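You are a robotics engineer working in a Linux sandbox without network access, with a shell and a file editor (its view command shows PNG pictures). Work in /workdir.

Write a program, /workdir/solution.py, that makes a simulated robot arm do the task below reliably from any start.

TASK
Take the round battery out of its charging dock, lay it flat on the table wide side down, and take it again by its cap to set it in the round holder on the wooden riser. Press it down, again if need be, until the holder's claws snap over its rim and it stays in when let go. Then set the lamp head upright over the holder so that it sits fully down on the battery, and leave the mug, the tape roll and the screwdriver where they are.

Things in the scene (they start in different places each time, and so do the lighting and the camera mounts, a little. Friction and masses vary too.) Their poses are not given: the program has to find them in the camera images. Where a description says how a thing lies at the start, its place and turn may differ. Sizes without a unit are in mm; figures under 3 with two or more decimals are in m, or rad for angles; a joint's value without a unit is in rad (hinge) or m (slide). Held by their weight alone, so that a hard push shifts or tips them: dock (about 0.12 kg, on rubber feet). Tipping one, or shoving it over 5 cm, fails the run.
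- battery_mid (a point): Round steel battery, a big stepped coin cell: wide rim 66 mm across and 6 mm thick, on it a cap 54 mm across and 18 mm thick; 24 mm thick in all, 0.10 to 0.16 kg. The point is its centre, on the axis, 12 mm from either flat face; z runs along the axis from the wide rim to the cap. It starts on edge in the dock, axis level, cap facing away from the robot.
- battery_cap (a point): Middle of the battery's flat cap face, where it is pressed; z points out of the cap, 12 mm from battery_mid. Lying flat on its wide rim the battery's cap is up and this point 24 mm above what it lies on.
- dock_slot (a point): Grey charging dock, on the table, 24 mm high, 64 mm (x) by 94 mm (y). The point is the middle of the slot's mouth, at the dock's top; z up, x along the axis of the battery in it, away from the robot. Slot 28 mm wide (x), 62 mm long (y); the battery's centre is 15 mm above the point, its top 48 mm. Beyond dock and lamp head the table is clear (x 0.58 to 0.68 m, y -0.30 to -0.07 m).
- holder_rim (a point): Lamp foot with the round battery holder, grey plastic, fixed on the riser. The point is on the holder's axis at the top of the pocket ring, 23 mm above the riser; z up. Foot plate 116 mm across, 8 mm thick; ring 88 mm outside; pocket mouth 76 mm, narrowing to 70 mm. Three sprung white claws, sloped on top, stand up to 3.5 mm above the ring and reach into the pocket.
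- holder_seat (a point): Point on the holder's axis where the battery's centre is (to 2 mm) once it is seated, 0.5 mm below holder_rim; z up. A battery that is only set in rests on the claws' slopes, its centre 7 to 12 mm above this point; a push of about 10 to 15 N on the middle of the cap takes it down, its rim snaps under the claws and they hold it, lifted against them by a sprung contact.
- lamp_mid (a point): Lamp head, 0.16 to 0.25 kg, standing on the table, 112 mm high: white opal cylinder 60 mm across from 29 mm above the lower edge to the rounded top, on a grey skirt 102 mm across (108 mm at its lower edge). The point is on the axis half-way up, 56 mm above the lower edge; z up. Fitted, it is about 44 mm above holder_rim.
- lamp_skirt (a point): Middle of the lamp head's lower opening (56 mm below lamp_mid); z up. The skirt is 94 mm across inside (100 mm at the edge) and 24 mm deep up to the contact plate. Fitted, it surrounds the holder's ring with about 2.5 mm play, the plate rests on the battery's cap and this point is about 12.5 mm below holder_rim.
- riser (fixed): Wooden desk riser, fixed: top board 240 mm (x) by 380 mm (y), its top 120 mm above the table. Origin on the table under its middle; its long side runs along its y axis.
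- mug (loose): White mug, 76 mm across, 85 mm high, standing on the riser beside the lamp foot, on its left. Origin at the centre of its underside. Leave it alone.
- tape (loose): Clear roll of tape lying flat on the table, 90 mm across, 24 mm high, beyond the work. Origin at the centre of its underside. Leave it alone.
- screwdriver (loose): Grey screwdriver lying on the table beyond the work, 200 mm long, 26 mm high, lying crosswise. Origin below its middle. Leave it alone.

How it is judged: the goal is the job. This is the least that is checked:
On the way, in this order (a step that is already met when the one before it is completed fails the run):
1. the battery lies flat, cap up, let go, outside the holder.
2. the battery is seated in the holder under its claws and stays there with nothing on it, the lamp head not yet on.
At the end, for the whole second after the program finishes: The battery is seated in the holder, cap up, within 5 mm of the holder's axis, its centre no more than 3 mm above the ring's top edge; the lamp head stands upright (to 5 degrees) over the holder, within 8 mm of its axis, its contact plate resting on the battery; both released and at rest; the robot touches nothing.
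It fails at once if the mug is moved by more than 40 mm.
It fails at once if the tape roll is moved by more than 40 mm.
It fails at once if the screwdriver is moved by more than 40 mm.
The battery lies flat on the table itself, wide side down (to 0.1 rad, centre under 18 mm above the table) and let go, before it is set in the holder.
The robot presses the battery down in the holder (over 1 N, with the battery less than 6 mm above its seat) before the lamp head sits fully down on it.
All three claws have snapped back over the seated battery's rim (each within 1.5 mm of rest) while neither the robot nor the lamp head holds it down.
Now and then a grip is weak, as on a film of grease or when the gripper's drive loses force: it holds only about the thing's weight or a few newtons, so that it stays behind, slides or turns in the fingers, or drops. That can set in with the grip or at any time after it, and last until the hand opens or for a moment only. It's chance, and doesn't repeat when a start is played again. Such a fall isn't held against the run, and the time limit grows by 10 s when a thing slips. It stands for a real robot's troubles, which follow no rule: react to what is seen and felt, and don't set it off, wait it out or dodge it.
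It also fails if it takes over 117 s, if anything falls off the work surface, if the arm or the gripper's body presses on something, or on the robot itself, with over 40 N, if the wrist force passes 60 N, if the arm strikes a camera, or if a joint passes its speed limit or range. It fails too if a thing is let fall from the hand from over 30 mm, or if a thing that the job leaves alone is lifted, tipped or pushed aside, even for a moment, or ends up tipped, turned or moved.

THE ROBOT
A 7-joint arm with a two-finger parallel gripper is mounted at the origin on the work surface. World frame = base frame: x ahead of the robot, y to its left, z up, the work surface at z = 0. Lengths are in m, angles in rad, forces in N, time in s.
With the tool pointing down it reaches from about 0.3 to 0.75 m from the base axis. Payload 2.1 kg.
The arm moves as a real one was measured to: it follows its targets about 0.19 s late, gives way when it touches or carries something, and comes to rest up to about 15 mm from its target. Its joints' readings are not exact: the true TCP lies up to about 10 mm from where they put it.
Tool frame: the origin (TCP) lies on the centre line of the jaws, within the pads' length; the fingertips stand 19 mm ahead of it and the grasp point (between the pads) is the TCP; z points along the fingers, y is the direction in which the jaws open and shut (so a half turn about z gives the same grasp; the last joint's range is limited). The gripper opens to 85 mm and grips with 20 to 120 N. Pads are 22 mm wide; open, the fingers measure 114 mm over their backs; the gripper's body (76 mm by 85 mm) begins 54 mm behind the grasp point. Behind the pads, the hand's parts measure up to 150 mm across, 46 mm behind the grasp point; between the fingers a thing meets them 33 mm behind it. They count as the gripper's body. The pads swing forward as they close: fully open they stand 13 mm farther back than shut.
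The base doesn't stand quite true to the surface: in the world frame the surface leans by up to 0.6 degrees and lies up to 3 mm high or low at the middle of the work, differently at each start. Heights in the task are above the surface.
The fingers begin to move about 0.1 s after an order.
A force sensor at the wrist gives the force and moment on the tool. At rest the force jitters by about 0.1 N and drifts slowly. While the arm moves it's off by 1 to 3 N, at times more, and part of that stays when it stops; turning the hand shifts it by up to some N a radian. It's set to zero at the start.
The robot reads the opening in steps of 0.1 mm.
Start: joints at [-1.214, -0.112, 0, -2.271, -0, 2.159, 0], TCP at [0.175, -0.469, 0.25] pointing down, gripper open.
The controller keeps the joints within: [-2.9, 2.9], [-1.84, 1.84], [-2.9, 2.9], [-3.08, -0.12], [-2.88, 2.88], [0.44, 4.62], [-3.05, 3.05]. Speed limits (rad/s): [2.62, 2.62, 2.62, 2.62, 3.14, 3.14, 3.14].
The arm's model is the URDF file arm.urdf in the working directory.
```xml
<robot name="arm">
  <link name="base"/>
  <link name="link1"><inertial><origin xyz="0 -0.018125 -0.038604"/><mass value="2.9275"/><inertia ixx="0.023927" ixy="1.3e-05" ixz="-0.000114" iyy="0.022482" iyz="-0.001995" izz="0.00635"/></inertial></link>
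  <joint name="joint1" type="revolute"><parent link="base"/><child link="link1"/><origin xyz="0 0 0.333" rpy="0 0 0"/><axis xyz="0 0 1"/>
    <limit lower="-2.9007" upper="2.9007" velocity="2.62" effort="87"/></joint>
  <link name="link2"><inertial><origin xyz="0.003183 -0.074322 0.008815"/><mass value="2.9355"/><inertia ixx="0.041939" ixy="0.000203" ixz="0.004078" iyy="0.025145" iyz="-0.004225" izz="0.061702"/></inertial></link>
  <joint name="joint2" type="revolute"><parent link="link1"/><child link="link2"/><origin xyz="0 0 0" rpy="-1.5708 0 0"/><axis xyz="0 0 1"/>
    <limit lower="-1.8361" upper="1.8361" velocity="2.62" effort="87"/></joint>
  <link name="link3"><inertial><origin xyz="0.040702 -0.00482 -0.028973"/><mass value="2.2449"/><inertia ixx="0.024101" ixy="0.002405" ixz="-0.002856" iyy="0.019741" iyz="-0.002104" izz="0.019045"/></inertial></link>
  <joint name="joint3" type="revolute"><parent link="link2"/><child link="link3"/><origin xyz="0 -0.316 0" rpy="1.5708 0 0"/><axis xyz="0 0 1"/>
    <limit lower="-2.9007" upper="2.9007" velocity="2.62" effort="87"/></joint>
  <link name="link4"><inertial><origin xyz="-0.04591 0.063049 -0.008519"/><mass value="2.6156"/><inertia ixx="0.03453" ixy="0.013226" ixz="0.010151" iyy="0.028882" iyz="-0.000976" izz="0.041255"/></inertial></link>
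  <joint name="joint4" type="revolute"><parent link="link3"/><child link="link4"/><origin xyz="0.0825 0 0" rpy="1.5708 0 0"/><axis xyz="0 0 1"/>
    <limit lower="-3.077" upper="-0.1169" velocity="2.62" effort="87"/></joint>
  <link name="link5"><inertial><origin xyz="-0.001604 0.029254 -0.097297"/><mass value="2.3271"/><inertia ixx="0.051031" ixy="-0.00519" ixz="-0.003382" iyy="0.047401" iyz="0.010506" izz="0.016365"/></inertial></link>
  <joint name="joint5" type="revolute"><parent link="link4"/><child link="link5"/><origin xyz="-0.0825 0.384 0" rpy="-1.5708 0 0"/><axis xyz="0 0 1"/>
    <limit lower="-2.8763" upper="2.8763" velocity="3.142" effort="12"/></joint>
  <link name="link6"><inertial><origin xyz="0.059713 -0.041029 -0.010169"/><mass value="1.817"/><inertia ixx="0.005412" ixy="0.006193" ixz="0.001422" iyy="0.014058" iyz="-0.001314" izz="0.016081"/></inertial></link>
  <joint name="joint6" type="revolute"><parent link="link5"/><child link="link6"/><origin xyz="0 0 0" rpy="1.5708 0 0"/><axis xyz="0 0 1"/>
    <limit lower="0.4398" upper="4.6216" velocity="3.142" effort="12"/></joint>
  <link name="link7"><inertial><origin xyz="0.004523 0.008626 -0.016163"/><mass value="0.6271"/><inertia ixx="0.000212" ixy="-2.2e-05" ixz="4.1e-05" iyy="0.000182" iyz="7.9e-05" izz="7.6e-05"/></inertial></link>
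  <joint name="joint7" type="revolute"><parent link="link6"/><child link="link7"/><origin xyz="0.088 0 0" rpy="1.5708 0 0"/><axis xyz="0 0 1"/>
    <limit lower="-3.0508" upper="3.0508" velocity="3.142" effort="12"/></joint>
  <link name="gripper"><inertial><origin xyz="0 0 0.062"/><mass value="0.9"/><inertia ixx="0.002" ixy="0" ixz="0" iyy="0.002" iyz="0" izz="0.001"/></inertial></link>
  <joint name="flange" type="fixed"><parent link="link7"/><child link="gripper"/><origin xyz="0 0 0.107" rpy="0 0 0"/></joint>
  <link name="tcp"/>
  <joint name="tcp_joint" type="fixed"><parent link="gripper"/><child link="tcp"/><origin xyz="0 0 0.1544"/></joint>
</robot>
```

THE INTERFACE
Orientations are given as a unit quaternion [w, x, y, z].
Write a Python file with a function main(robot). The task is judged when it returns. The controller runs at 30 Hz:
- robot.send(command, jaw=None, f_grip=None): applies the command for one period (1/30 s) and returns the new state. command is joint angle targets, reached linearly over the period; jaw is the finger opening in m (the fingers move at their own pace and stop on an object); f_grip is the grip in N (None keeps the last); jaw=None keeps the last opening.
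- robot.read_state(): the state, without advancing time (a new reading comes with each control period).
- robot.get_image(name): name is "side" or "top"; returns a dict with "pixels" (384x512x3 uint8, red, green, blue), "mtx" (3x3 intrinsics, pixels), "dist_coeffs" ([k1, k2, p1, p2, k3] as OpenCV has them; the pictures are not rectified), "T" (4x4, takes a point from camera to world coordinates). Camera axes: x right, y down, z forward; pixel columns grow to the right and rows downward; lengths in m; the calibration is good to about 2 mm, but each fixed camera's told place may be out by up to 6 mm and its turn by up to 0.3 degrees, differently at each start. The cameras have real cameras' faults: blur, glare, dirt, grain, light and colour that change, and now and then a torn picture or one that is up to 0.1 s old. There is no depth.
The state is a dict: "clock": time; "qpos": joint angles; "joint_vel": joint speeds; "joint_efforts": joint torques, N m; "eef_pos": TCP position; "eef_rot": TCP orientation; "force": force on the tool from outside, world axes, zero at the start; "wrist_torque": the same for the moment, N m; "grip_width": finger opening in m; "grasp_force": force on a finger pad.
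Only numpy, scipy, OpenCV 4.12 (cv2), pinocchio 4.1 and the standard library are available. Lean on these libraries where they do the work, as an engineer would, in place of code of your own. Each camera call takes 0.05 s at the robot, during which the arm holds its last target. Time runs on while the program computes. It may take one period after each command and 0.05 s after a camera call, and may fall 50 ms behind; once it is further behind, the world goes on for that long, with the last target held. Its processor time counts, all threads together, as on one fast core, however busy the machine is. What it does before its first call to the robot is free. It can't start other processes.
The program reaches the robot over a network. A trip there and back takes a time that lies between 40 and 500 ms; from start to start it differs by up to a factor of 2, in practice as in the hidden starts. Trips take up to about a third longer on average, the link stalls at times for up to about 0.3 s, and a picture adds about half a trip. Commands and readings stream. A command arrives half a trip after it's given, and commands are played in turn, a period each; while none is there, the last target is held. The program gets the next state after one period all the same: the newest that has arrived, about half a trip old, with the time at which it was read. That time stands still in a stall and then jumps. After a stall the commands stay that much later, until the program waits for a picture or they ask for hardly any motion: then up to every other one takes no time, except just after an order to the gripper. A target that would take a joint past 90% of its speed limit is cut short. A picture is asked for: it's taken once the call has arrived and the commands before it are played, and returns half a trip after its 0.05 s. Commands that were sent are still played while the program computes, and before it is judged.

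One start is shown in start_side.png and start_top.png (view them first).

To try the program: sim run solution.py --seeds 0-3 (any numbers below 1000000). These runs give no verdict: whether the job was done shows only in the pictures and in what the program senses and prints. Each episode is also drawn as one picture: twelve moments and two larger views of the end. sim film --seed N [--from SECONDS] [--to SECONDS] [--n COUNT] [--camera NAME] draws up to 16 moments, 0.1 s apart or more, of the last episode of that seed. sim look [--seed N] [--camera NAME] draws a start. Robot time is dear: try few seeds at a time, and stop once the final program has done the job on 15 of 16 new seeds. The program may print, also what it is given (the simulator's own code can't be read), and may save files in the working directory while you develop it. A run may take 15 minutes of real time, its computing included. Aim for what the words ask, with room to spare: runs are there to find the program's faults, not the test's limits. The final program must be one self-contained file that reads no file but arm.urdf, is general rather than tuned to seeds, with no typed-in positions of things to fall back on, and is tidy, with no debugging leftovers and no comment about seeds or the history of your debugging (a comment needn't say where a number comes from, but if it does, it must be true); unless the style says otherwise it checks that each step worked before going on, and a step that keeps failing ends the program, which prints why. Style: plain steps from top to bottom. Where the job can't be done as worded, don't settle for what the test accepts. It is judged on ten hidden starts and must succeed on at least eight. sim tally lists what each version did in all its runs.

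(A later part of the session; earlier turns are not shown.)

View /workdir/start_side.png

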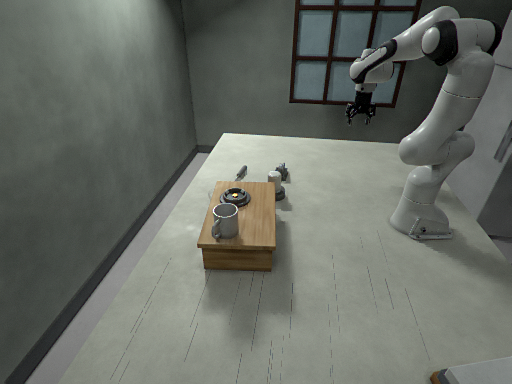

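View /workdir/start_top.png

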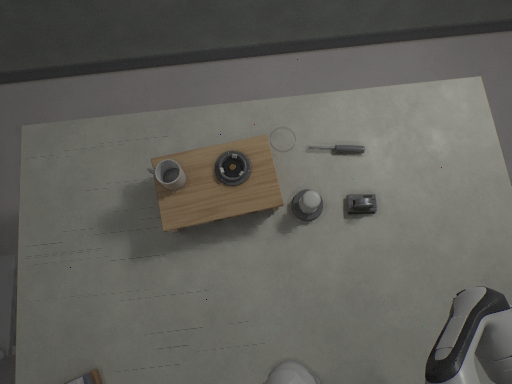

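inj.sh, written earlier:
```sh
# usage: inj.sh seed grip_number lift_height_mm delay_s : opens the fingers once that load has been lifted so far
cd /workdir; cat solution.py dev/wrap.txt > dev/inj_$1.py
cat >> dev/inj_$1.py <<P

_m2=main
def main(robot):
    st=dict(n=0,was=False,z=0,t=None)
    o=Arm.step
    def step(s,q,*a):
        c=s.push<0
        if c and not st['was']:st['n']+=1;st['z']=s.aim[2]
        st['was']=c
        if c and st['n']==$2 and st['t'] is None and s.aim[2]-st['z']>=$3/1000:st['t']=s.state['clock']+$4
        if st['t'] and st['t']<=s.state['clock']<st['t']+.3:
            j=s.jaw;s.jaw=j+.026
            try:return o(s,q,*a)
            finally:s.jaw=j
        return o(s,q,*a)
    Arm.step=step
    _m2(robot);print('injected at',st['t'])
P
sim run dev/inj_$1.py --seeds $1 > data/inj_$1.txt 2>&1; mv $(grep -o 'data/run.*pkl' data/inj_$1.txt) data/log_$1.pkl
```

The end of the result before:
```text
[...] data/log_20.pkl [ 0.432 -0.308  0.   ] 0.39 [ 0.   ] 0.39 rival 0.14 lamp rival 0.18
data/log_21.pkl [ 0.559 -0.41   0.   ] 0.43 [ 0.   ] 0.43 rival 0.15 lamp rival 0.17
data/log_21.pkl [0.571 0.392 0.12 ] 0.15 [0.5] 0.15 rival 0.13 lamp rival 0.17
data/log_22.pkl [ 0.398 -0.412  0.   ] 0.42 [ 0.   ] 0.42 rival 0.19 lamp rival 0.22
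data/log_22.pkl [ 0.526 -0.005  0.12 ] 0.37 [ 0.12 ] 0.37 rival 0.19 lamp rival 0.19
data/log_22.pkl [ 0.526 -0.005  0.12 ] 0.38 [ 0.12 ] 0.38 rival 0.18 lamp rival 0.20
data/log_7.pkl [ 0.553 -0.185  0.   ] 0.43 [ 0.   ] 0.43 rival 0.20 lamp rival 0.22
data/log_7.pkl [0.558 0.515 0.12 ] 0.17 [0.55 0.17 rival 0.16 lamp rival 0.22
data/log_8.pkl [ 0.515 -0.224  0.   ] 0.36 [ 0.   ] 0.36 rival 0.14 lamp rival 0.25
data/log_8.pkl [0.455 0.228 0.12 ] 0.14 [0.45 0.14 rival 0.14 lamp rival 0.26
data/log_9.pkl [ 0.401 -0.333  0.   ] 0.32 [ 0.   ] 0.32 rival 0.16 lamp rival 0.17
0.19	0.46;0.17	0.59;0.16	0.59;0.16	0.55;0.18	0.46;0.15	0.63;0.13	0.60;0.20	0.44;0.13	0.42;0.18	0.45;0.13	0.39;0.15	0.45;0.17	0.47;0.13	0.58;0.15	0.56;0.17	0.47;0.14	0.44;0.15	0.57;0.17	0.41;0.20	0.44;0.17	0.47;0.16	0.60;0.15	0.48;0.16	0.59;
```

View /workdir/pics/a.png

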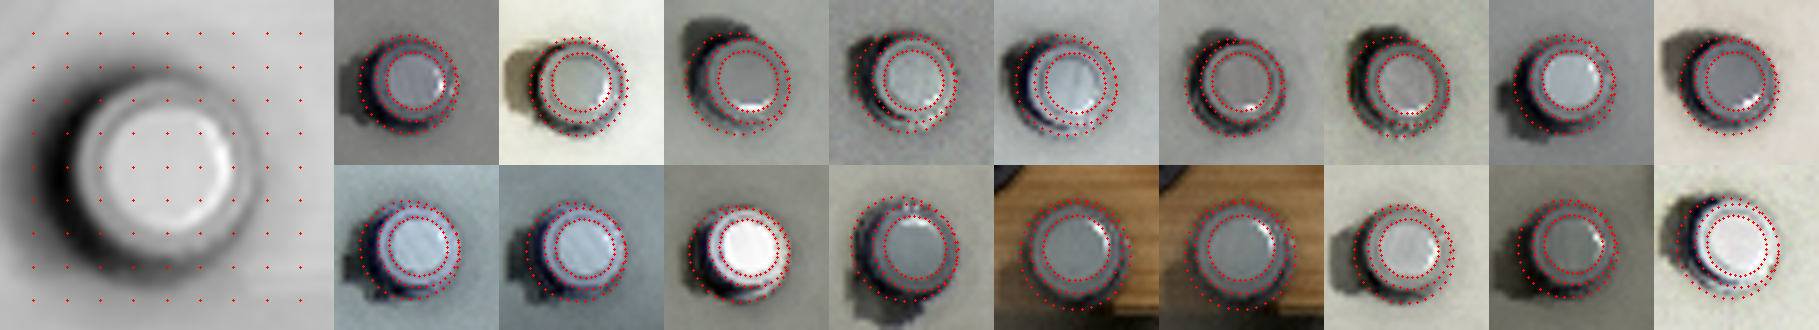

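```bash
cd /workdir; PYTHONPATH=dev python3 - <<'E'
from ed import edit
edit(("FAIR_MATCH, SURE_MATCH = 0.25, 0.36","FAIR_MATCH, SURE_MATCH = 0.22, 0.28"),
(("    scene.battery = require(found, \"battery, lying","    print(\"offset\""),'''    miss = at_height(laid - scene.to_arm(found.point), 0)
    if found.score < FAIR_MATCH:  # lost in glare: the next grip will show whether it lies where it was left
        scene.battery = at_height(laid - (scene.to_arm(laid) - laid), 0)
    else:
        scene.battery = found.point
        if np.linalg.norm(miss) < 0.02:  # any more, and the battery has rolled or slid
            scene.offset += miss
'''),
(("        if arm.width > 2 * CAP_RADIUS:  # on the rim","        arm.release()\n    raise"),'''        # Too wide is on the rim; too narrow is on the cap with the very corners, or past it.
        shift = (0.005 if arm.width > 2 * CAP_RADIUS else -0.004 if on_cap else -0.009) * heading(yaw)
        point += shift
        scene.offset += shift
'''))
E
(bash dev/inj.sh 22 2 140 1.6 & bash dev/inj.sh 23 1 44 1.7 & bash dev/inj.sh 24 1 44 0.3 & bash dev/inj.sh 25 3 150 0.3 & wait); cat data/inj_{22,23,24,25}.txt | grep -v -e LOG -e printed
cat > dev/looks.py <<'E'
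import pickle,cv2,numpy as np,sys
A=[]
for a in sys.argv[1:]:
    s,k=map(int,a.split(':'));L,I=pickle.load(open('data/log_%d.pkl'%s,'rb'))
    A.append(cv2.resize(I[min(3*k,len(I)-1)][2]['pixels'][110:290,170:450,::-1],None,fx=3,fy=3,interpolation=cv2.INTER_CUBIC))
if len(A)%2:A.append(A[0]*0)
cv2.imwrite('pics/a.png',np.vstack([np.hstack(A[i:i+2]) for i in range(0,len(A),2)]))
E
python3 dev/looks.py 22:2 23:1 24:1 25:2
```

View /workdir/pics/a.png

```text
seed 22: ran (88.04 s, 0.57 s of it while the program computed)
  peaks (forces smoothed over 0.04 s; joint_speed as a share of its limit): {'wrist_N': 21.71, 'joint_speed': 0.59}
    lay 0.5235987755982988 [ 0.3909 -0.4169  0.0257] -0.0009293563467366109 0.051467
    battery Found(point=array([ 0.3978, -0.4122,  0.    ]), yaw=0.0, score=np.float64(0.41944852471351624)) [ 0.3985 -0.4177  0.0134]
    offset [-0.0035 -0.0012  0.0024]
    T 19.2083
    table 0.006726589360725555 0.0024172004189220025
    squeeze 0.052965
    seat_battery at 32 s: the battery slipped from the fingers on the way to the holder
    search Found(point=array([ 0.5256, -0.0059,  0.12  ]), yaw=0.0, score=np.float64(0.35770517587661743))
    table 0.12514473393234893 0.006726589360725555
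    squeeze 0.052965
    riser z 0.00021534344894927337
    axis [0.0064 0.0036]
    set [-0.     -0.0003  0.0215] 0.05136
    press 0.04465160538511062 0.0322302361376266 0.033310693828531746 [-0.0845 -0.2249 21.7995]
    T 67.75
    squeeze 0.059491999999999996
    lamp [ 0.0016 -0.0003 -0.0023] 0.058529
    lamp top -0.0011264444835180354
    Done: the battery is seated and the lamp head is fully down on it.
    injected at 30.791700000000002
seed 22 drawn, picture: /workdir/pics/film_46_22.png
1 run
seed 23: ran (73.34 s, 0.74 s of it while the program computed)
  peaks (forces smoothed over 0.04 s; joint_speed as a share of its limit): {'wrist_N': 18.29, 'joint_speed': 0.62}
    lay_battery at 12 s: the battery slipped from the fingers on the way to the table
    search Found(point=array([ 0.3861, -0.4126,  0.    ]), yaw=0.0, score=np.float64(0.39787182211875916))
    T 17.075
    table 0.011290514243631368 0.0066908643592980994
    squeeze 0.052965
    riser z -0.003268186170535677
    axis [-0.0009  0.0037]
    set [0.0001 0.     0.0221] 0.051253
    press 0.044093513205134355 0.032350809054300544 0.03317027629912969 [ 0.3163  0.5354 18.4618]
    T 52.5833
    squeeze 0.059491999999999996
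    lamp [ 0.0014 -0.0005  0.0019] 0.059064
    lamp top -0.0011186432565672144
    Done: the battery is seated and the lamp head is fully down on it.
    injected at 9.725
seed 23 drawn, picture: /workdir/pics/film_47_23.png
1 run
seed 24: ran (98.52 s, 1.05 s of it while the program computed)
  peaks (forces smoothed over 0.04 s; joint_speed as a share of its limit): {'wrist_N': 23.14, 'joint_speed': 0.58}
    lay_battery at 14 s: the battery slipped from the fingers on the way to the table
    search Found(point=array([0.7089, 0.0113, 0.    ]), yaw=0.0, score=np.float64(0.17893542349338531))
    lay 0.7330382858376184 [ 0.5108 -0.4168  0.0308] 0.006603313548942866 0.05136
    battery Found(point=array([ 0.5064, -0.4045,  0.    ]), yaw=0.0, score=np.float64(0.4528466761112213)) [ 0.518  -0.4193  0.0174]
    offset [ 0.0069 -0.011  -0.0012]
    T 37.475
    table 0.00423657333960095 -0.001165229560631649
    squeeze 0.053072
    riser z 0.0014759438820309296
    axis [0.0028 0.0019]
    set [0.0002 0.     0.0238] 0.053072
    press 0.048979342917024826 0.035019956778271244 0.03616673190119135 [ 0.2708 -0.7059 22.81  ]
    press, by finger 0.03509467446232012
    T 77.075
    squeeze 0.059599
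    lamp [-0.0006  0.0004 -0.0005] 0.058529
    lamp top 0.0007366607989632012
    Done: the battery is seated and the lamp head is fully down on it.
    injected at 10.4083
seed 24 drawn, picture: /workdir/pics/film_48_24.png
1 run
seed 25: ran (93.49 s, 0.85 s of it while the program computed)
  peaks (forces smoothed over 0.04 s; joint_speed as a share of its limit): {'wrist_N': 21.86, 'joint_speed': 0.57}
    lay 0.5235987755982988 [ 0.3911 -0.417   0.0285] -0.0014873094855655314 0.051467
    battery Found(point=array([ 0.3941, -0.4094,  0.    ]), yaw=0.0, score=np.float64(0.34495633840560913)) [ 0.3987 -0.4178  0.0163]
    offset [ 0.0004 -0.0041  0.0059]
    T 22.1833
    table 0.009029927833816705 0.005869008439256668
    squeeze 0.052965
    riser z -0.0020868688926938567
    axis [0.0071 0.0041]
    set [ 0.0002 -0.0002  0.0211] 0.05136
    press 0.044414352568915794 0.032353608576588505 0.03331828648202573 [-0.4131  0.104  21.8572]
    T 55.625
    squeeze 0.059491999999999996
    fit_lamp at 67 s: the lamp head slipped from the fingers
    search Found(point=array([ 0.5574, -0.4572,  0.    ]), yaw=0.0, score=np.float64(0.4395381510257721))
    squeeze 0.059491999999999996
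    lamp [ 0.0013 -0.0003 -0.0021] 0.058529
    lamp top -0.000998299642044287
    Done: the battery is seated and the lamp head is fully down on it.
    injected at 63.724999999999994
seed 25 drawn, picture: /workdir/pics/film_45_25.png
1 run
```

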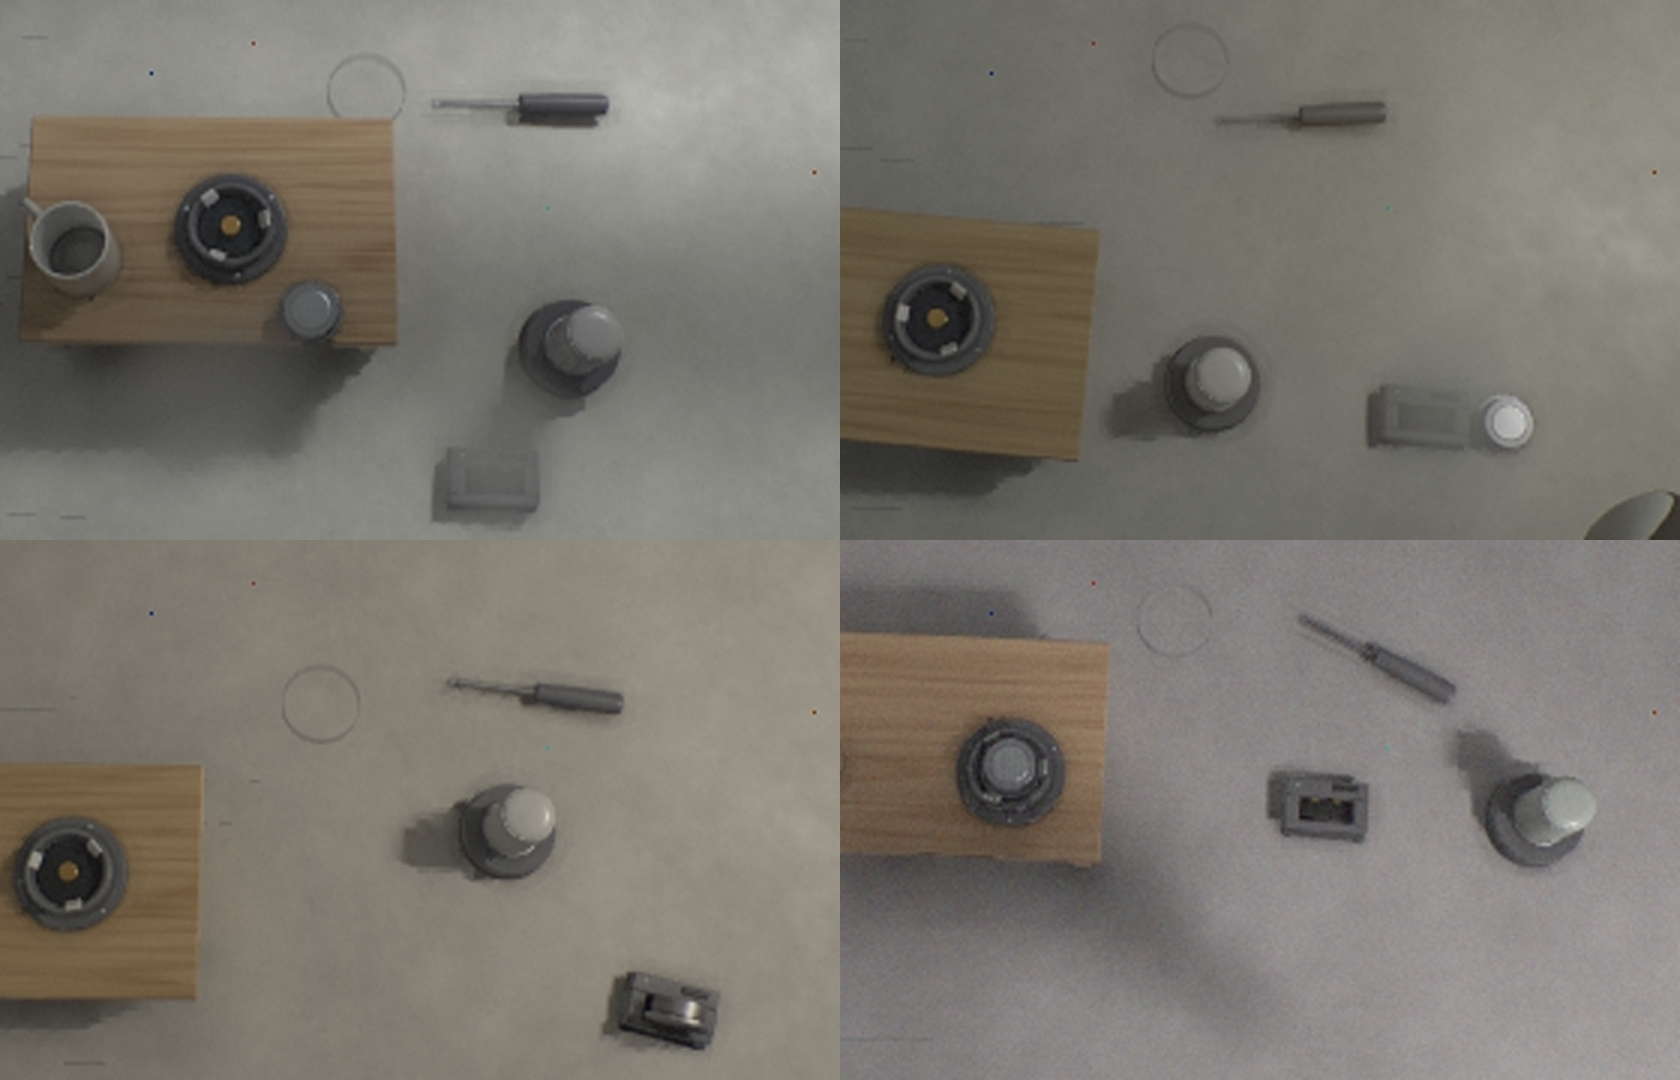

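```bash
cd /workdir; PYTHONPATH=dev python3 - <<'E'
from ed import edit
import re
edit(("WORK_AREA = (0.30, 0.68, -0.54, 0.06)","WORK_AREA = (0.30, 0.68, -0.54, 0.10)"),("np.arange(-0.9, 0.91, 0.15)","np.arange(-1.05, 1.06, 0.15)"),
("        if abs(height - SEATED_CAP) < 0.002:\n            return\n","        if abs(height - SEATED_CAP) < 0.002 and spring_back < 0.002:\n            return\n"),
("        print(\"press\", start","        spring_back = height - pressed  # small only if the claws hold it all round\n        print(\"press\", start"),
("        force = arm.rest()\n        pressed","        arm.rest()\n        pressed"),("pressed, height, force)","pressed, height)"))
E
cat > dev/mc.py <<'E'
import sys,pickle,copy,io,contextlib,collections;sys.path.insert(0,'.')
import solution as S
from solution import *
np.set_printoptions(precision=3,suppress=True,linewidth=170)
class Fake(Arm):
    def __init__(s,sc):
        s.q=np.array([-1.214,-.112,0,-2.271,0,2.159,0]);s.push=0;s.jaw=OPEN;s.grip_force=40;s.sc=sc;s.vm=0;s.n=0;s.cl=(9,0);s.mug=9;s.upd()
    def upd(s):s.state=dict(qpos=s.q,eef_pos=s.aim,clock=s.n/30,grasp_force=70,grip_width=s.jaw+.0195)
    def step(s,q,*a):
        s.vm=max(s.vm,(abs(q-s.q)*30/MODEL.velocityLimit).max());s.q=q;s.n+=1;s.upd()
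        if s.n%3==0:
            pose=tool_pose(q);b=np.vstack([placed(HAND_SPHERES,*pose)]+[placed(x,DATA.oMi[j].translation,DATA.oMi[j].rotation) for j,x in ARM_SPHERES.items()])
            c=min(room_for(s.sc,b,('battery',)),(b[:,2]-b[:,3]).min());s.cl=min(s.cl,(c,s.n/30))
    def rest(s):s.upd();return np.zeros(3)
    def settle(s,t=0):pass
    def fingers(s,o,f=0):s.jaw=o;s.upd()
    def touch(s,d,reach,**k):
        import inspect;fn=[f.function for f in inspect.stack(0)[1:3]];fn=fn[1] if fn[0]=='touch_down' else fn[0]
        back=dict(grip_in_dock=.014,lay_battery=.024,take_battery=.02,feel_holder=.025 if d[2] else .021,set_battery=.022,feel_height=.012,fit_lamp=.03)[fn]
        if fn=='feel_height':
            z=s.sc.axis[2]+fingertip(0)+[.045,.0345,.1225][s.k];s.k+=1;go=s.aim[2]-z
        else:go=reach-back
        p=s.aim+go*d;s.line(p+.01*d,speed=.03);s.line(p);return p
    k=0
def look(arm,scene):
    arm.travel(scene, posture(np.array([0.24, np.clip(arm.point[1], -0.45, -0.28), 0.22]), -0.5))
    class V:
        def find(s,*a):return Found(np.zeros(3),0,0)
    return V()
S.look=look
L=pickle.load(open('data/layouts.pkl','rb'));rng=np.random.default_rng(int(sys.argv[1]));C=collections.Counter()
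for i in range(int(sys.argv[2])):
    while 1:
        s=copy.deepcopy(L[rng.integers(24)]);s.not_dock=[]
        s.dock=Found(np.array([rng.uniform(.37,.58),rng.uniform(-.45,-.02),0]),rng.uniform(-.6,.75),1);s.lamp=np.array([rng.uniform(.36,.59),rng.uniform(-.45,-.02),0])
        if from_axis(s.lamp,s.dock.point)>.13 and (from_rectangle(np.array([s.lamp,s.dock.point]),s.riser,RISER_SIZE)>.08).all():break
    a=Fake(s);l0=s.lamp.copy();r='ok'
    try:
        with contextlib.redirect_stdout(io.StringIO()):
            for f in (lay_battery,seat_battery,fit_lamp):
                if f is fit_lamp:cl=a.cl
                f(a,s)
    except Failed as e:r=f.__name__+': '+str(e);cl=a.cl
    C[r[:30]]+=1
    if r!='ok' or cl[0]<.012 or a.vm>.8:print(r,'dock',s.dock.point[:2],'%.2f'%s.dock.yaw,'lamp',(l0-s.dock.point)@turn(s.dock.yaw),'v%.2f'%a.vm,np.array(cl),'t%.0f'%(a.n/30))
print(C)
E
for k in 1 2 3 4; do python3 dev/mc.py $k 70 > data/mc$k.txt 2>&1 & done; wait; cat data/mc?.txt
```

```text
lay_battery: the dock is out of reach dock [ 0.564 -0.449] -0.38 lamp [-0.099  0.142  0.   ] v0.00 [9 0] t0
lay_battery: the dock is out of reach dock [ 0.534 -0.441] -0.38 lamp [-0.176  0.167  0.   ] v0.00 [9 0] t0
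lay_battery: the point [ 0.472 -0.101  0.079] is out of reach dock [ 0.456 -0.241] 0.04 lamp [ 0.099 -0.153  0.   ] v0.50 [ 0.034 11.6  ] t13
ok dock [ 0.427 -0.026] -0.07 lamp [ 0.072 -0.342  0.   ] v0.64 [0.003 4.4  ] t62
Counter({'ok': 67, 'lay_battery: the dock is out o': 2, 'lay_battery: the point [ 0.472': 1})
lay_battery: the point [ 0.473 -0.096  0.079] is out of reach dock [ 0.441 -0.225] -0.31 lamp [ 0.008 -0.216  0.   ] v0.51 [ 0.034 11.8  ] t13
lay_battery: the dock is out of reach dock [ 0.535 -0.444] -0.20 lamp [-0.239  0.309  0.   ] v0.00 [9 0] t0
lay_battery: the dock is out of reach dock [ 0.572 -0.424] -0.32 lamp [-0.174  0.265  0.   ] v0.00 [9 0] t0
ok dock [ 0.44 -0.07] 0.22 lamp [ 0.106 -0.14   0.   ] v0.63 [-0.005  4.3  ] t61
lay_battery: the dock is out of reach dock [ 0.561 -0.402] -0.40 lamp [-0.217  0.124  0.   ] v0.00 [9 0] t0
Counter({'ok': 66, 'lay_battery: the dock is out o': 3, 'lay_battery: the point [ 0.473': 1})
lay_battery: the dock is out of reach dock [ 0.57  -0.428] -0.09 lamp [-0.212  0.121  0.   ] v0.00 [9 0] t0
lay_battery: the dock is out of reach dock [ 0.565 -0.429] 0.15 lamp [0.045 0.276 0.   ] v0.00 [9 0] t0
lay_battery: the dock is out of reach dock [ 0.576 -0.421] -0.06 lamp [-0.026  0.187  0.   ] v0.00 [9 0] t0
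lay_battery: the dock is out of reach dock [ 0.536 -0.444] -0.31 lamp [-0.181  0.203  0.   ] v0.00 [9 0] t0
Counter({'ok': 66, 'lay_battery: the dock is out o': 4})
lay_battery: there is no clear way for the arm dock [ 0.468 -0.39 ] 0.49 lamp [0.031 0.146 0.   ] v0.53 [ 0.034 11.6  ] t13
lay_battery: the point [ 0.472 -0.101  0.079] is out of reach dock [ 0.537 -0.226] 0.27 lamp [-0.182 -0.014  0.   ] v0.50 [ 0.034 12.2  ] t13
lay_battery: the dock is out of reach dock [ 0.535 -0.445] -0.38 lamp [-0.146 -0.022  0.   ] v0.00 [9 0] t0
Counter({'ok': 67, 'lay_battery: there is no clear': 1, 'lay_battery: the point [ 0.472': 1, 'lay_battery: the dock is out o': 1})
```

```bash
cd /workdir; PYTHONPATH=dev python3 - <<'E'
from ed import edit
edit(("-2.85, -0.65, 4.15","-2.9, -0.58, 4.25"),
("np.radians([42, 38, 34, 30, 26, 22, 18])","np.radians([42, 38, 34, 30, 26, 22, 18, 14])"),
("        if all(q is not None and q[3] < -0.85 for q in poses):","        if all(roomy(q) for q in poses):"),
("def placed(",'''def roomy(q):
    """Whether there are such joint angles, and they leave room to move about."""
    return q is not None and bool(np.all((q > LOWER + 0.15) & (q < UPPER - 0.15)))


def placed('''),
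("        if q is None or solve(point - 0.015 * UP, hand(yaw, lean), q) is None:\n","        if not roomy(q):\n"),
("if room > most_room and over is not None:","if room > most_room and roomy(over):"),
(("def clear_route","# ------"),'''def clear_route(scene, start, goal, load=None, ignore=()):
    """The lowest route that keeps well clear of the things, or else the one that keeps clearest."""
    room = partial(clearance, scene, load=load, ignore=ignore)
    wanted = min(0.03, room(start) - 0.004, room(goal) - 0.004)
    most_room, best = min(wanted, 0.005), None
    for arch in np.arange(0, 0.25, 0.03):
        knots = route(start, goal, arch)
        least = min(room(q) for q in knots)
        if least >= wanted:
            return knots
        if least > most_room:
            most_room, best = least, knots
    return best


'''))
E
python3 - <<'E'
import pickle
from solution import *
print(np.sort([[from_rectangle(np.array([p]),s.riser,RISER_SIZE)[0] for p in (s.dock.point,s.lamp)]+[from_axis(s.lamp,s.dock.point)] for s in pickle.load(open('data/layouts.pkl','rb'))],axis=0)[:5].round(3))
E
for k in 1 2 3 4; do python3 dev/mc.py $k 90 > data/mc$k.txt 2>&1 & done; wait; cat data/mc?.txt
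```

```text
[[0.141 0.085 0.131]
 [0.167 0.086 0.14 ]
 [0.168 0.093 0.146]
 [0.172 0.135 0.17 ]
 [0.206 0.14  0.174]]
lay_battery: the dock is out of reach dock [ 0.564 -0.449] -0.38 lamp [-0.099  0.142  0.   ] v0.00 [9 0] t0
ok dock [ 0.427 -0.026] -0.07 lamp [ 0.072 -0.342  0.   ] v0.64 [0.012 4.4  ] t62
Counter({'ok': 89, 'lay_battery: the dock is out o': 1})
lay_battery: the dock is out of reach dock [ 0.572 -0.424] -0.32 lamp [-0.174  0.265  0.   ] v0.00 [9 0] t0
ok dock [ 0.44 -0.07] 0.22 lamp [ 0.106 -0.14   0.   ] v0.59 [0.003 4.3  ] t63
Counter({'ok': 89, 'lay_battery: the dock is out o': 1})
ok dock [ 0.476 -0.023] -0.13 lamp [ 0.012 -0.223  0.   ] v0.59 [0.006 8.2  ] t63
lay_battery: the dock is out of reach dock [ 0.576 -0.448] -0.44 lamp [-0.214 -0.005  0.   ] v0.00 [9 0] t0
Counter({'ok': 89, 'lay_battery: the dock is out o': 1})
Counter({'ok': 90})
```

```bash
cd /workdir; cp solution.py dev/verbose.py; python3 - <<'E'
import re
s=open('solution.py').read()
s=re.sub(r'(?m)^ +print\((?!f"|"Done).*\n','',s)
open('solution.py','w').write(s)
E
sed -n '20,45p;160,235p' solution.py; sed -n '/-- planning/,$p' solution.py; awk 'length>120{print FILENAME": "FNR}' solution.py
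```

```text
UP = np.array([0.0, 0.0, 1.0])
TRIES = 3
GENTLE_FORCE, GRIP_FORCE, PRESS_FORCE = 20.0, 70.0, 22.0  # N
MOST_LEAN = np.radians(62)  # of the hand near the table

# Sizes of the things, in m.
RIM_RADIUS, CAP_RADIUS, RIM_HEIGHT, BATTERY_HEIGHT = 0.033, 0.027, 0.006, 0.024
DOCK_SIZE, DOCK_HEIGHT, AXIS_OVER_DOCK = (0.064, 0.094), 0.024, 0.015
RISER_SIZE, RISER_HEIGHT = (0.240, 0.380), 0.120
PLATE_RADIUS, RING_RADIUS, RING_HEIGHT = 0.058, 0.044, 0.023
SEATED_CAP = 0.0345  # top of the seated battery, over the riser
SKIRT_RADIUS, SKIRT_HEIGHT, SKIRT_DEPTH = 0.054, 0.029, 0.024
OPAL_RADIUS, LAMP_HEIGHT = 0.030, 0.112
MUG_RADIUS, MUG_HEIGHT = 0.038, 0.085
BATTERY_WEIGHT, LAMP_WEIGHT = 1.3, 2.0  # N
OPEN, HALF_PAD = 0.085, 0.011
SHORTFALL = 0.006  # on average the arm has to be sent this much further out than the camera says

# Parts of the table, as (x from, x to, y from, y to).
WORK_AREA = (0.30, 0.68, -0.54, 0.10)
FALL_AREA = (0.26, 0.74, -0.58, 0.20)
RISER_AREA = (0.36, 0.78, -0.06, 0.46)


class Failed(Exception):
    """A step did not work; the text says why."""

    def match(self, pixels, normals, contrast):
        """Mean edge strength for each row of pixels."""
        slope = cv2.remap(self.slope, pixels, None, cv2.INTER_CUBIC if len(pixels) == 1 else cv2.INTER_LINEAR)
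        across = slope[..., 0] * normals[:, 0] + slope[..., 1] * normals[:, 1]
        along = slope[..., 0] * normals[:, 1] - slope[..., 1] * normals[:, 0]
        across = np.where(contrast == 0, np.abs(across), across * contrast)
        strength = np.maximum(across, -0.2 * across) - 0.5 * np.abs(along)
        return np.mean(strength / (1 + np.abs(strength)), axis=-1)  # no part can make up for a missing one

    def find(self, model, area, z, yaws=(0.0,), allowed=None):
        """Best pose of a model standing at height z. Within a tile its picture is only shifted."""
        xs, ys = np.arange(*area[:2], self.grid_step), np.arange(*area[2:], self.grid_step)
        candidates = []
        for tile in product(np.array_split(xs, len(xs) // 36 + 1), np.array_split(ys, len(ys) // 36 + 1)):
            grid = np.stack(np.meshgrid(*tile, [z]), axis=-1).reshape(-1, 3)
            if allowed is not None:
                grid = grid[allowed(grid)]
            if len(grid) == 0:
                continue
            middle = grid.mean(axis=0)
            shifts = self.project(grid) - self.project(middle)
            for yaw in yaws:
                pixels, normals, contrast = (part[::2] for part in self.place(model, middle, yaw))
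                scores = self.match(pixels + shifts[:, None], normals, contrast)
                candidates.append(Found(grid[scores.argmax()], yaw, scores.max()))
        candidates.sort(key=lambda found: -found.score)
        return max((self.refine(model, found, len(yaws) > 1) for found in candidates[:4]),
                   key=lambda found: found.score)

    def refine(self, model, start, turns):
        def pose(step):
            return start.point + [step[0], step[1], 0], start.yaw + (step[2] / 0.05 if turns else 0)

        def cost(step):
            pixels, normals, contrast = self.place(model, *pose(step))
            return -self.match(pixels[None], normals, contrast)[0]

        simplex = 0.002 * np.eye(4, 3, -1) if turns else 0.002 * np.eye(3, 2, -1)
        best = minimize(cost, simplex[0], method="Nelder-Mead",
                        options=dict(initial_simplex=simplex, xatol=2e-4, fatol=0.003, maxfev=70))
        return Found(*pose(best.x), -best.fun)


def require(found, name):
    if found.score < FAIR_MATCH:
        raise Failed(f"the {name} is not to be seen (match {found.score:.2f})")
    return found


def from_corner(beyond):
    """Signed distance from a box, given how far each point is beyond its faces."""
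    return np.linalg.norm(np.maximum(beyond, 0), axis=1) + np.minimum(beyond.max(axis=1), 0)


def from_rectangle(points, found, size):
    return from_corner(np.abs((points - found.point) @ turn(found.yaw))[:, :2] - np.array(size) / 2)


def from_axis(points, middle):
    return np.linalg.norm((points - middle)[..., :2], axis=-1)


class Scene:
    """Where the things are, as the camera has them, and what touch has added to that."""

    def __init__(self, shots):
        view = View(shots)
        self.holder = require(view.find(holder_edges, RISER_AREA, RISER_HEIGHT), "holder").point
        self.riser = require(View(shots, by_warmth=True).find(
            riser_edges, around(self.holder + [0, 0.06, 0], 0.11), RISER_HEIGHT, np.arange(-0.3, 0.31, 0.05)), "riser")
        self.mug = require(view.find(mug_edges, around(self.riser.point + [0, 0.13, 0], 0.12), RISER_HEIGHT), "mug").point
        self.lamp = require(view.find(lamp_edges, WORK_AREA, 0, allowed=self.beside_riser), "lamp head").point
        self.not_dock = []  # places that looked like the dock but did not feel like it
        self.dock = self.find_dock(view)
        self.offset = np.zeros(3)  # from the camera's coordinates to the arm's own, beyond the shortfall
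# -------------------------------------------------------------------------------------------- planning

def dock_grasp(tilt):
    """TCP relative to the battery's centre, in the dock's frame, for a hand that leans back by `tilt`:
    the pads lie on the cap, their corners just short of the rim and 4 mm above the dock."""
    tip, sin, cos = fingertip(2 * CAP_RADIUS), np.sin(tilt), np.cos(tilt)
    return np.array([RIM_HEIGHT - BATTERY_HEIGHT / 2 + 0.001 + tip * sin + HALF_PAD * cos, 0,
                     -AXIS_OVER_DOCK + 0.004 + tip * cos + HALF_PAD * sin])


def plan_pick(scene):
    """How far to lean the hand back at the dock: as far as reach and the lamp head allow, since the
    rest of the quarter turn has to be made leaning forwards, close to the table."""
    middle = scene.to_arm(scene.dock.point) + (DOCK_HEIGHT + AXIS_OVER_DOCK) * UP
    options = []
    for tilt in np.radians([42, 38, 34, 30, 26, 22, 18, 14]):
        grasp = middle + turn(scene.dock.yaw) @ dock_grasp(tilt)
        poses = [posture(grasp + shift, scene.dock.yaw, -tilt)
                 for shift in (-0.012 * UP, 0.07 * UP + 0.015 * heading(scene.dock.yaw))]
        if all(roomy(q) for q in poses):
            options.append((min(clearance(scene, poses[0], ignore=("dock",)), 0.02), tilt))
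    if not options:
        raise Failed("the dock is out of reach")
    return max(options)[1]


def plan_lay(scene, lean, load):
    """Joint angles 4 cm over a place to lay the battery: near the dock, with room for the leaning arm
    now and for the upright hand afterwards. `load` is the battery's sphere in the tool's frame."""
    options = []
    for x, y in product(np.arange(0.40, 0.645, 0.04), np.arange(-0.46, -0.02, 0.04)):
        spot = np.array([x, y, BATTERY_HEIGHT / 2])
        room = room_for(scene, np.array([(*spot, 0.06), (x, y, 0.08, 0.075)]), ("battery",))
        if room < 0.02 or np.hypot(x, y) > 0.70:
            continue
        for yaw in np.arctan2(y, x) + np.radians(np.arange(-100, 101, 20)):
            effort = from_axis(spot, scene.dock.point) + 0.1 * abs(yaw - scene.dock.yaw)
            options.append((effort, spot - hand(yaw, lean) @ load[0, :3], yaw))
    options.sort(key=lambda option: option[0])
    most_room, best = 0.012, None
    for _, point, yaw in options:
        if room_for(scene, placed(HAND_SPHERES, point, hand(yaw, lean)), ("battery",)) < 0.03:
            continue
        q = posture(point, yaw, lean)
        if not roomy(q):
            continue
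        room, over = clearance(scene, q, ignore=("battery",)), solve(point + 0.04 * UP, hand(yaw, lean), q)
        if room > most_room and roomy(over):
            most_room, best = room, over
        if most_room > 0.025:
            break
    if best is None:
        raise Failed("there is no room to lay the battery down")
    return best


def plan_upright(scene, point, ignore):
    """Two yaws of the upright hand, a quarter turn apart, with the most room for the open fingers."""
    def room(first):
        return min(0.025, *(room_for(scene, placed(FINGER_SPHERES, point, hand(yaw)), ignore)
                            for yaw in first + np.radians([0, 30, 60, 90])))

    first = max(np.radians([-90, -75, -105, -60, -120, -45, -135, -30, -15, 0, 15, 30]), key=room)
    return first, first + np.pi / 2


# ----------------------------------------------------------------------------------------------- steps

def look(arm, scene):
    """Draw the arm back, out of the camera's way, and take pictures."""
    arm.travel(scene, posture(np.array([0.24, np.clip(arm.point[1], -0.45, -0.28), 0.22]), -0.5))
    return View(arm.pictures())


def search_battery(view, scene):
    return scene.search(view, battery_edges, RIM_RADIUS, [(scene.lamp, SKIRT_RADIUS + 0.02)])


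def grip_in_dock(arm, scene, tilt):
    """Grip the standing battery across its cap. The opening tells the cap from the rim and from a miss."""
    yaw, grasp = scene.dock.yaw, dock_grasp(tilt)
    point = scene.to_arm(scene.dock.point) + (DOCK_HEIGHT + AXIS_OVER_DOCK) * UP + turn(yaw) @ grasp
    arm.travel(scene, posture(point + 0.06 * UP, yaw, -tilt))
    arm.line(point + 0.008 * UP)
    contact = arm.touch(-UP, 0.033)
    if contact is None:
        scene.not_dock.append(scene.dock.point)
        raise Failed("felt nothing where the dock should be")
    dock_top = contact[2] - fingertip(OPEN) * np.cos(tilt) - HALF_PAD * np.sin(tilt)
    scene.offset[2] = dock_top - DOCK_HEIGHT
    point[2] = dock_top + AXIS_OVER_DOCK + grasp[2]
    for _ in range(4):
        arm.line(point)
        arm.settle(0.002)
        on_cap = arm.grip(CAP_RADIUS)
        if on_cap and arm.width > 2 * CAP_RADIUS - 0.004:
            return
        # Too wide is on the rim; too narrow is on the cap with the very corners, or past it.
        shift = (0.005 if arm.width > 2 * CAP_RADIUS else -0.004 if on_cap else -0.009) * heading(yaw)
        point += shift
        scene.offset += shift
        arm.release()
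    raise Failed("the fingers do not find the battery's cap")


def lay_battery(arm, scene):
    """Take the battery from the dock and lay it on the table, cap up."""
    tilt = plan_pick(scene)
    middle = -dock_grasp(tilt) @ hand(0, -tilt)  # the battery's centre in the tool's frame
    load = np.array([(*middle, RIM_RADIUS + 0.002)])
    over = plan_lay(scene, min(np.pi / 2 - tilt, MOST_LEAN), load)
    grip_in_dock(arm, scene, tilt)
    arm.push = -BATTERY_WEIGHT
    arm.rise(0.045, speed=0.15)
    arm.rest()
    if not arm.holds(CAP_RADIUS):
        raise Failed("the battery slipped from the fingers at the dock")

    arm.travel(scene, over, load, ("battery",))
    flat = scene.offset[2] + arm.aim[2] - 0.04
    arm.line(at_height(arm.aim, flat + 0.028))
    arm.rest()
    if not arm.holds(CAP_RADIUS):
        raise Failed("the battery slipped from the fingers on the way to the table")
    contact = arm.touch_down(flat - 0.02, "the table", threshold=1.8)
    laid = contact + arm.rotation @ middle
    arm.release(contact)
    arm.rise(0.05)

    found = look(arm, scene).find(battery_edges, around(laid, 0.03), 0)
    miss = at_height(laid - scene.to_arm(found.point), 0)
    if found.score < FAIR_MATCH:  # lost in glare: the next grip will show whether it lies where it was left
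        scene.battery = at_height(laid - (scene.to_arm(laid) - laid), 0)
    else:
        scene.battery = found.point
        if np.linalg.norm(miss) < 0.02:  # any more, and the battery has rolled or slid
            scene.offset += miss


def recover_laying(arm, scene):
    """See where dock and battery are. Returns whether the battery has come to lie flat on the table."""
    view = look(arm, scene)
    scene.dock = scene.find_dock(view)
    found = search_battery(view, scene)
    if found is not None and found[2] == 0:
        scene.battery = found
    return scene.battery is not None


def centre_and_grip(arm, point, yaws, radius, what):
    """Squeeze a round thing at one yaw and grip it at the other, which centres it both ways.
    Returns where its axis is in the tool's frame."""
    def close_at(yaw, close):
        arm.line(point, hand(yaw))
        arm.settle(0.003)
        close()
        if not arm.holds(radius):
            raise Failed(f"the fingers do not find {what} (opening {1000 * arm.width:.0f} mm)")

    def squeeze(yaw):
        """Returns whether the pads met the full diameter, and not a chord with their edges."""
        close_at(yaw, lambda: arm.fingers(2 * radius - 0.02, GENTLE_FORCE))
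        full, across = arm.width > 2 * radius - 0.002, heading(yaw + np.pi / 2)
        point[:] += ((arm.point - point) @ across) * across
        arm.release()
        return full

    point = point.copy()
    if not squeeze(yaws[0]):
        squeeze(yaws[1])
        squeeze(yaws[0])
    close_at(yaws[1], lambda: arm.grip(radius))
    return np.array([(point - arm.point) @ heading(yaws[1]), 0, 0])


def take_battery(arm, scene):
    """Take the flat battery by its cap. Returns the middle of its underside in the tool's frame."""
    foot = scene.to_arm(scene.battery)
    in_holder = from_axis(scene.battery, scene.holder) < RING_RADIUS
    if in_holder:
        foot = (foot if scene.axis is None else scene.axis) + RING_HEIGHT * UP
    yaws = plan_upright(scene, foot + 0.027 * UP, ())
    arm.travel(scene, posture(foot + 0.07 * UP, yaws[0]))
    if not in_holder:
        arm.line(foot + (fingertip(OPEN) + 0.014) * UP)
        foot[2] = arm.touch_down(foot[2] - 0.015, "the surface under the battery")[2] - fingertip(OPEN)
        scene.offset[2] = foot[2] - scene.battery[2]
    point = foot + (RIM_HEIGHT + 0.004 + fingertip(2 * CAP_RADIUS)) * UP
    under = centre_and_grip(arm, point, yaws, CAP_RADIUS, "the battery's cap")
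    under[2] = arm.point[2] - foot[2]
    arm.push = -BATTERY_WEIGHT
    arm.rise(0.04, speed=0.15)
    return under


def feel_holder(arm, scene, under):
    """Find the holder's axis with the battery as a feeler: down on the riser beside the foot plate, then
    sideways against the ring from two directions, both at 45 degrees to the jaws and away from the mug."""
    def check_grip():
        arm.rest()
        if not arm.holds(CAP_RADIUS):
            raise Failed("the battery slipped from the fingers on the way to the holder")

    guess = scene.to_arm(scene.holder) + under[2] * UP
    angles = scene.riser.yaw + np.radians(np.linspace(-135, -45, 7))
    apart = RING_RADIUS + RIM_RADIUS
    aside = (PLATE_RADIUS + RIM_RADIUS + 0.014) * heading(angles[0])
    arm.travel(scene, posture(guess + aside + 0.06 * UP, scene.riser.yaw), np.array([(*under, RIM_RADIUS)]))
    arm.line(guess + aside + 0.016 * UP)
    check_grip()
    guess[2] = arm.touch_down(guess[2] - 0.025, "the riser")[2]
    arm.line(at_height(arm.aim, guess[2] + 0.013))
    touches = []
    for way in (angles[:1], angles):
        arm.curve([guess + (apart + 0.015) * heading(angle) + 0.013 * UP for angle in way])
        check_grip()
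        outward = heading(way[-1])
        contact = arm.touch(-outward, 0.036, speed=0.02, threshold=1.8)
        if contact is None:
            raise Failed("felt nothing where the holder's ring should be")
        touches.append((contact + arm.rotation @ under)[:2])
        guess += ((contact - guess) @ outward - apart) * outward
    arm.line(contact + 0.006 * outward)
    chord = touches[1] - touches[0]
    inward = np.array([-chord[1], chord[0]]) / np.linalg.norm(chord)
    axis = np.mean(touches, axis=0) + inward * np.sqrt(apart ** 2 - chord @ chord / 4)
    scene.axis = at_height(axis, guess[2] - under[2])
    scene.offset[:2] += (axis - scene.to_arm(scene.holder)[:2]) / 3
    check_grip()


def set_battery(arm, scene, under):
    """Lower the battery on to the holder's claws and let go."""
    over = scene.axis - hand(scene.riser.yaw) @ under
    arm.line(at_height(arm.aim, over[2] + RING_HEIGHT + 0.012))
    arm.line(over + (RING_HEIGHT + 0.012) * UP)
    arm.settle(0.0012)
    contact = arm.touch_down(over[2], "the holder", speed=0.02)
    arm.release(contact)
    arm.rise(0.028)


def feel_height(arm, scene, highest, lowest, what, aside=np.zeros(3)):
    """Touch down with shut fingers on or beside the holder's axis. Heights are over the riser."""
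    tip = scene.axis + aside + fingertip(0) * UP
    arm.line(tip + (highest + 0.003) * UP)
    arm.settle(0.003)
    return arm.touch_down(tip[2] + lowest - 0.012, what, speed=0.02)[2] - tip[2]


def feel_riser(arm, scene):
    """Measure the riser's height anew: it is wrong if the battery had slid in the fingers."""
    aside = (PLATE_RADIUS + 0.022) * heading(scene.riser.yaw - 0.75 * np.pi)
    arm.rise(0.025)
    start = arm.aim
    arm.line(start + aside)
    error = feel_height(arm, scene, 0.006, -0.012, "the riser", aside)
    scene.axis[2] += error
    arm.line(start + aside)
    arm.line(start)
    return error


def press_battery(arm, scene):
    """Press the middle of the cap until the claws snap over the rim and it stays down when let go."""
    arm.fingers(0.0, 60.0)
    start = height = feel_height(arm, scene, SEATED_CAP + 0.016, SEATED_CAP - 0.006, "the battery")
    for attempt in range(TRIES):
        arm.line(at_height(arm.aim, scene.axis[2] + fingertip(0) + SEATED_CAP), speed=0.02)
        arm.lean(PRESS_FORCE + 4 * attempt, 0.7)
        arm.rest()
        pressed = arm.point[2] - scene.axis[2] - fingertip(0)
        arm.lean(0.0, 0.25)
        height = feel_height(arm, scene, pressed + 0.004, pressed, "the battery")
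        spring_back = height - pressed  # small only if the claws hold it all round
        if attempt == 0 and (start - height < 0.005 or abs(height - SEATED_CAP) > 0.0015):
            height -= feel_riser(arm, scene)
        if abs(height - SEATED_CAP) < 0.002 and spring_back < 0.002:
            return
    raise Failed(f"the battery stands {1000 * (height - SEATED_CAP):.1f} mm off its seat")


def seat_battery(arm, scene):
    under = take_battery(arm, scene)
    feel_holder(arm, scene, under)
    set_battery(arm, scene, under)
    press_battery(arm, scene)
    arm.jaw = OPEN
    arm.rise(0.04)


def recover_battery(arm, scene):
    """Find the battery. If it is not to be seen in the open, the fingers will try the holder."""
    found = search_battery(look(arm, scene), scene)
    scene.battery = scene.holder if found is None else found


def fit_lamp(arm, scene):
    """Take the lamp head by its opal cylinder, lower it over the holder, and feel that it is fully down."""
    grip_height = LAMP_HEIGHT - 0.022
    point = scene.to_arm(scene.lamp) + grip_height * UP
    yaws = plan_upright(scene, point, ("lamp",))
    arm.travel(scene, posture(point + 0.055 * UP, yaws[0]))
    under = centre_and_grip(arm, point, yaws, OPAL_RADIUS, "the lamp head")
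    under[2] = arm.point[2] - point[2] + grip_height
    arm.push = -LAMP_WEIGHT

    skirt = SEATED_CAP - SKIRT_DEPTH  # its lower edge over the riser, when fitted
    fitted = scene.axis + skirt * UP - hand(0) @ under
    over = fitted + (SKIRT_DEPTH + 0.035) * UP
    arm.line(at_height(arm.aim, over[2]), speed=0.35)
    if arm.holds(OPAL_RADIUS):
        arm.travel(scene, posture(over, 0), np.array([(0, 0, under[2] - SKIRT_RADIUS, SKIRT_RADIUS)]), ("lamp",))
        arm.settle(0.0015)
    if not arm.holds(OPAL_RADIUS):
        raise Failed("the lamp head slipped from the fingers")
    contact = arm.touch_down(fitted[2] - 0.03, "the battery", speed=0.035, threshold=3.0)
    if contact[2] > fitted[2] + 0.007:  # caught on the ring, or slid in the fingers: stir it down
        arm.curve([arm.aim + 0.005 * heading(angle) for angle in np.linspace(0, 2 * np.pi, 9)] + [arm.aim], speed=0.04)
        contact = arm.touch_down(fitted[2] - 0.03, "the battery", threshold=3.0)
    arm.release(contact)
    arm.line(scene.axis + (skirt + LAMP_HEIGHT + 0.045) * UP)
    scene.lamp = scene.holder + skirt * UP

    arm.fingers(0.0, 60.0)
    top = skirt + LAMP_HEIGHT
    height = feel_height(arm, scene, top + 0.018, top, "the lamp head")
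    arm.rise(0.05)
    if abs(height - top) > 0.004:
        raise Failed(f"the lamp head stands {1000 * (height - top):.1f} mm off its place")


def recover_lamp(arm, scene):
    """Find the lamp head. If it is not to be seen in the open, or is on the riser, feel for its top."""
    found = scene.search(look(arm, scene), lamp_edges, SKIRT_RADIUS)
    scene.lamp = scene.holder + scene.axis - scene.to_arm(scene.holder) if found is None else found
    if scene.lamp[2] > 0:
        top = scene.to_arm(scene.lamp) + (LAMP_HEIGHT + fingertip(0)) * UP
        arm.jaw = 0.0
        arm.travel(scene, posture(top + 0.06 * UP, 0))
        scene.lamp[2] += arm.touch_down(top[2] - 0.015, "the lamp head", speed=0.03)[2] - top[2]
        arm.jaw = OPEN
        arm.rise(0.02)


def let_go(arm):
    """After a failure: set down whatever is still in the hand, open it and lift it clear."""
    arm.rest()
    loaded = arm.push < 0 and arm.width > arm.jaw + 0.005
    arm.release(arm.touch(-UP, arm.aim[2], speed=0.04, threshold=3.0) if loaded else None)
    with suppress(Failed):  # already as high as it reaches here
        arm.rise(0.05)


def persist(step, recover, arm, scene):
    """Do a step; if it fails, look at how things stand now and try again."""
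    for tries_left in reversed(range(TRIES)):
        try:
            return step(arm, scene)
        except Failed as error:
            print(f"{step.__name__} at {arm.state['clock']:.0f} s: {error}")
            let_go(arm)
            if tries_left and recover(arm, scene):
                return
    raise Failed(f"{step.__name__} failed {TRIES} times")


def main(robot):
    arm = Arm(robot)
    try:
        scene = Scene(arm.pictures())
        persist(lay_battery, recover_laying, arm, scene)
        persist(seat_battery, recover_battery, arm, scene)
        persist(fit_lamp, recover_lamp, arm, scene)
        print("Done: the battery is seated and the lamp head is fully down on it.")
    except Failed as error:
        print(f"Stopped: {error}.")
    arm.rest()
solution.py: 231
```

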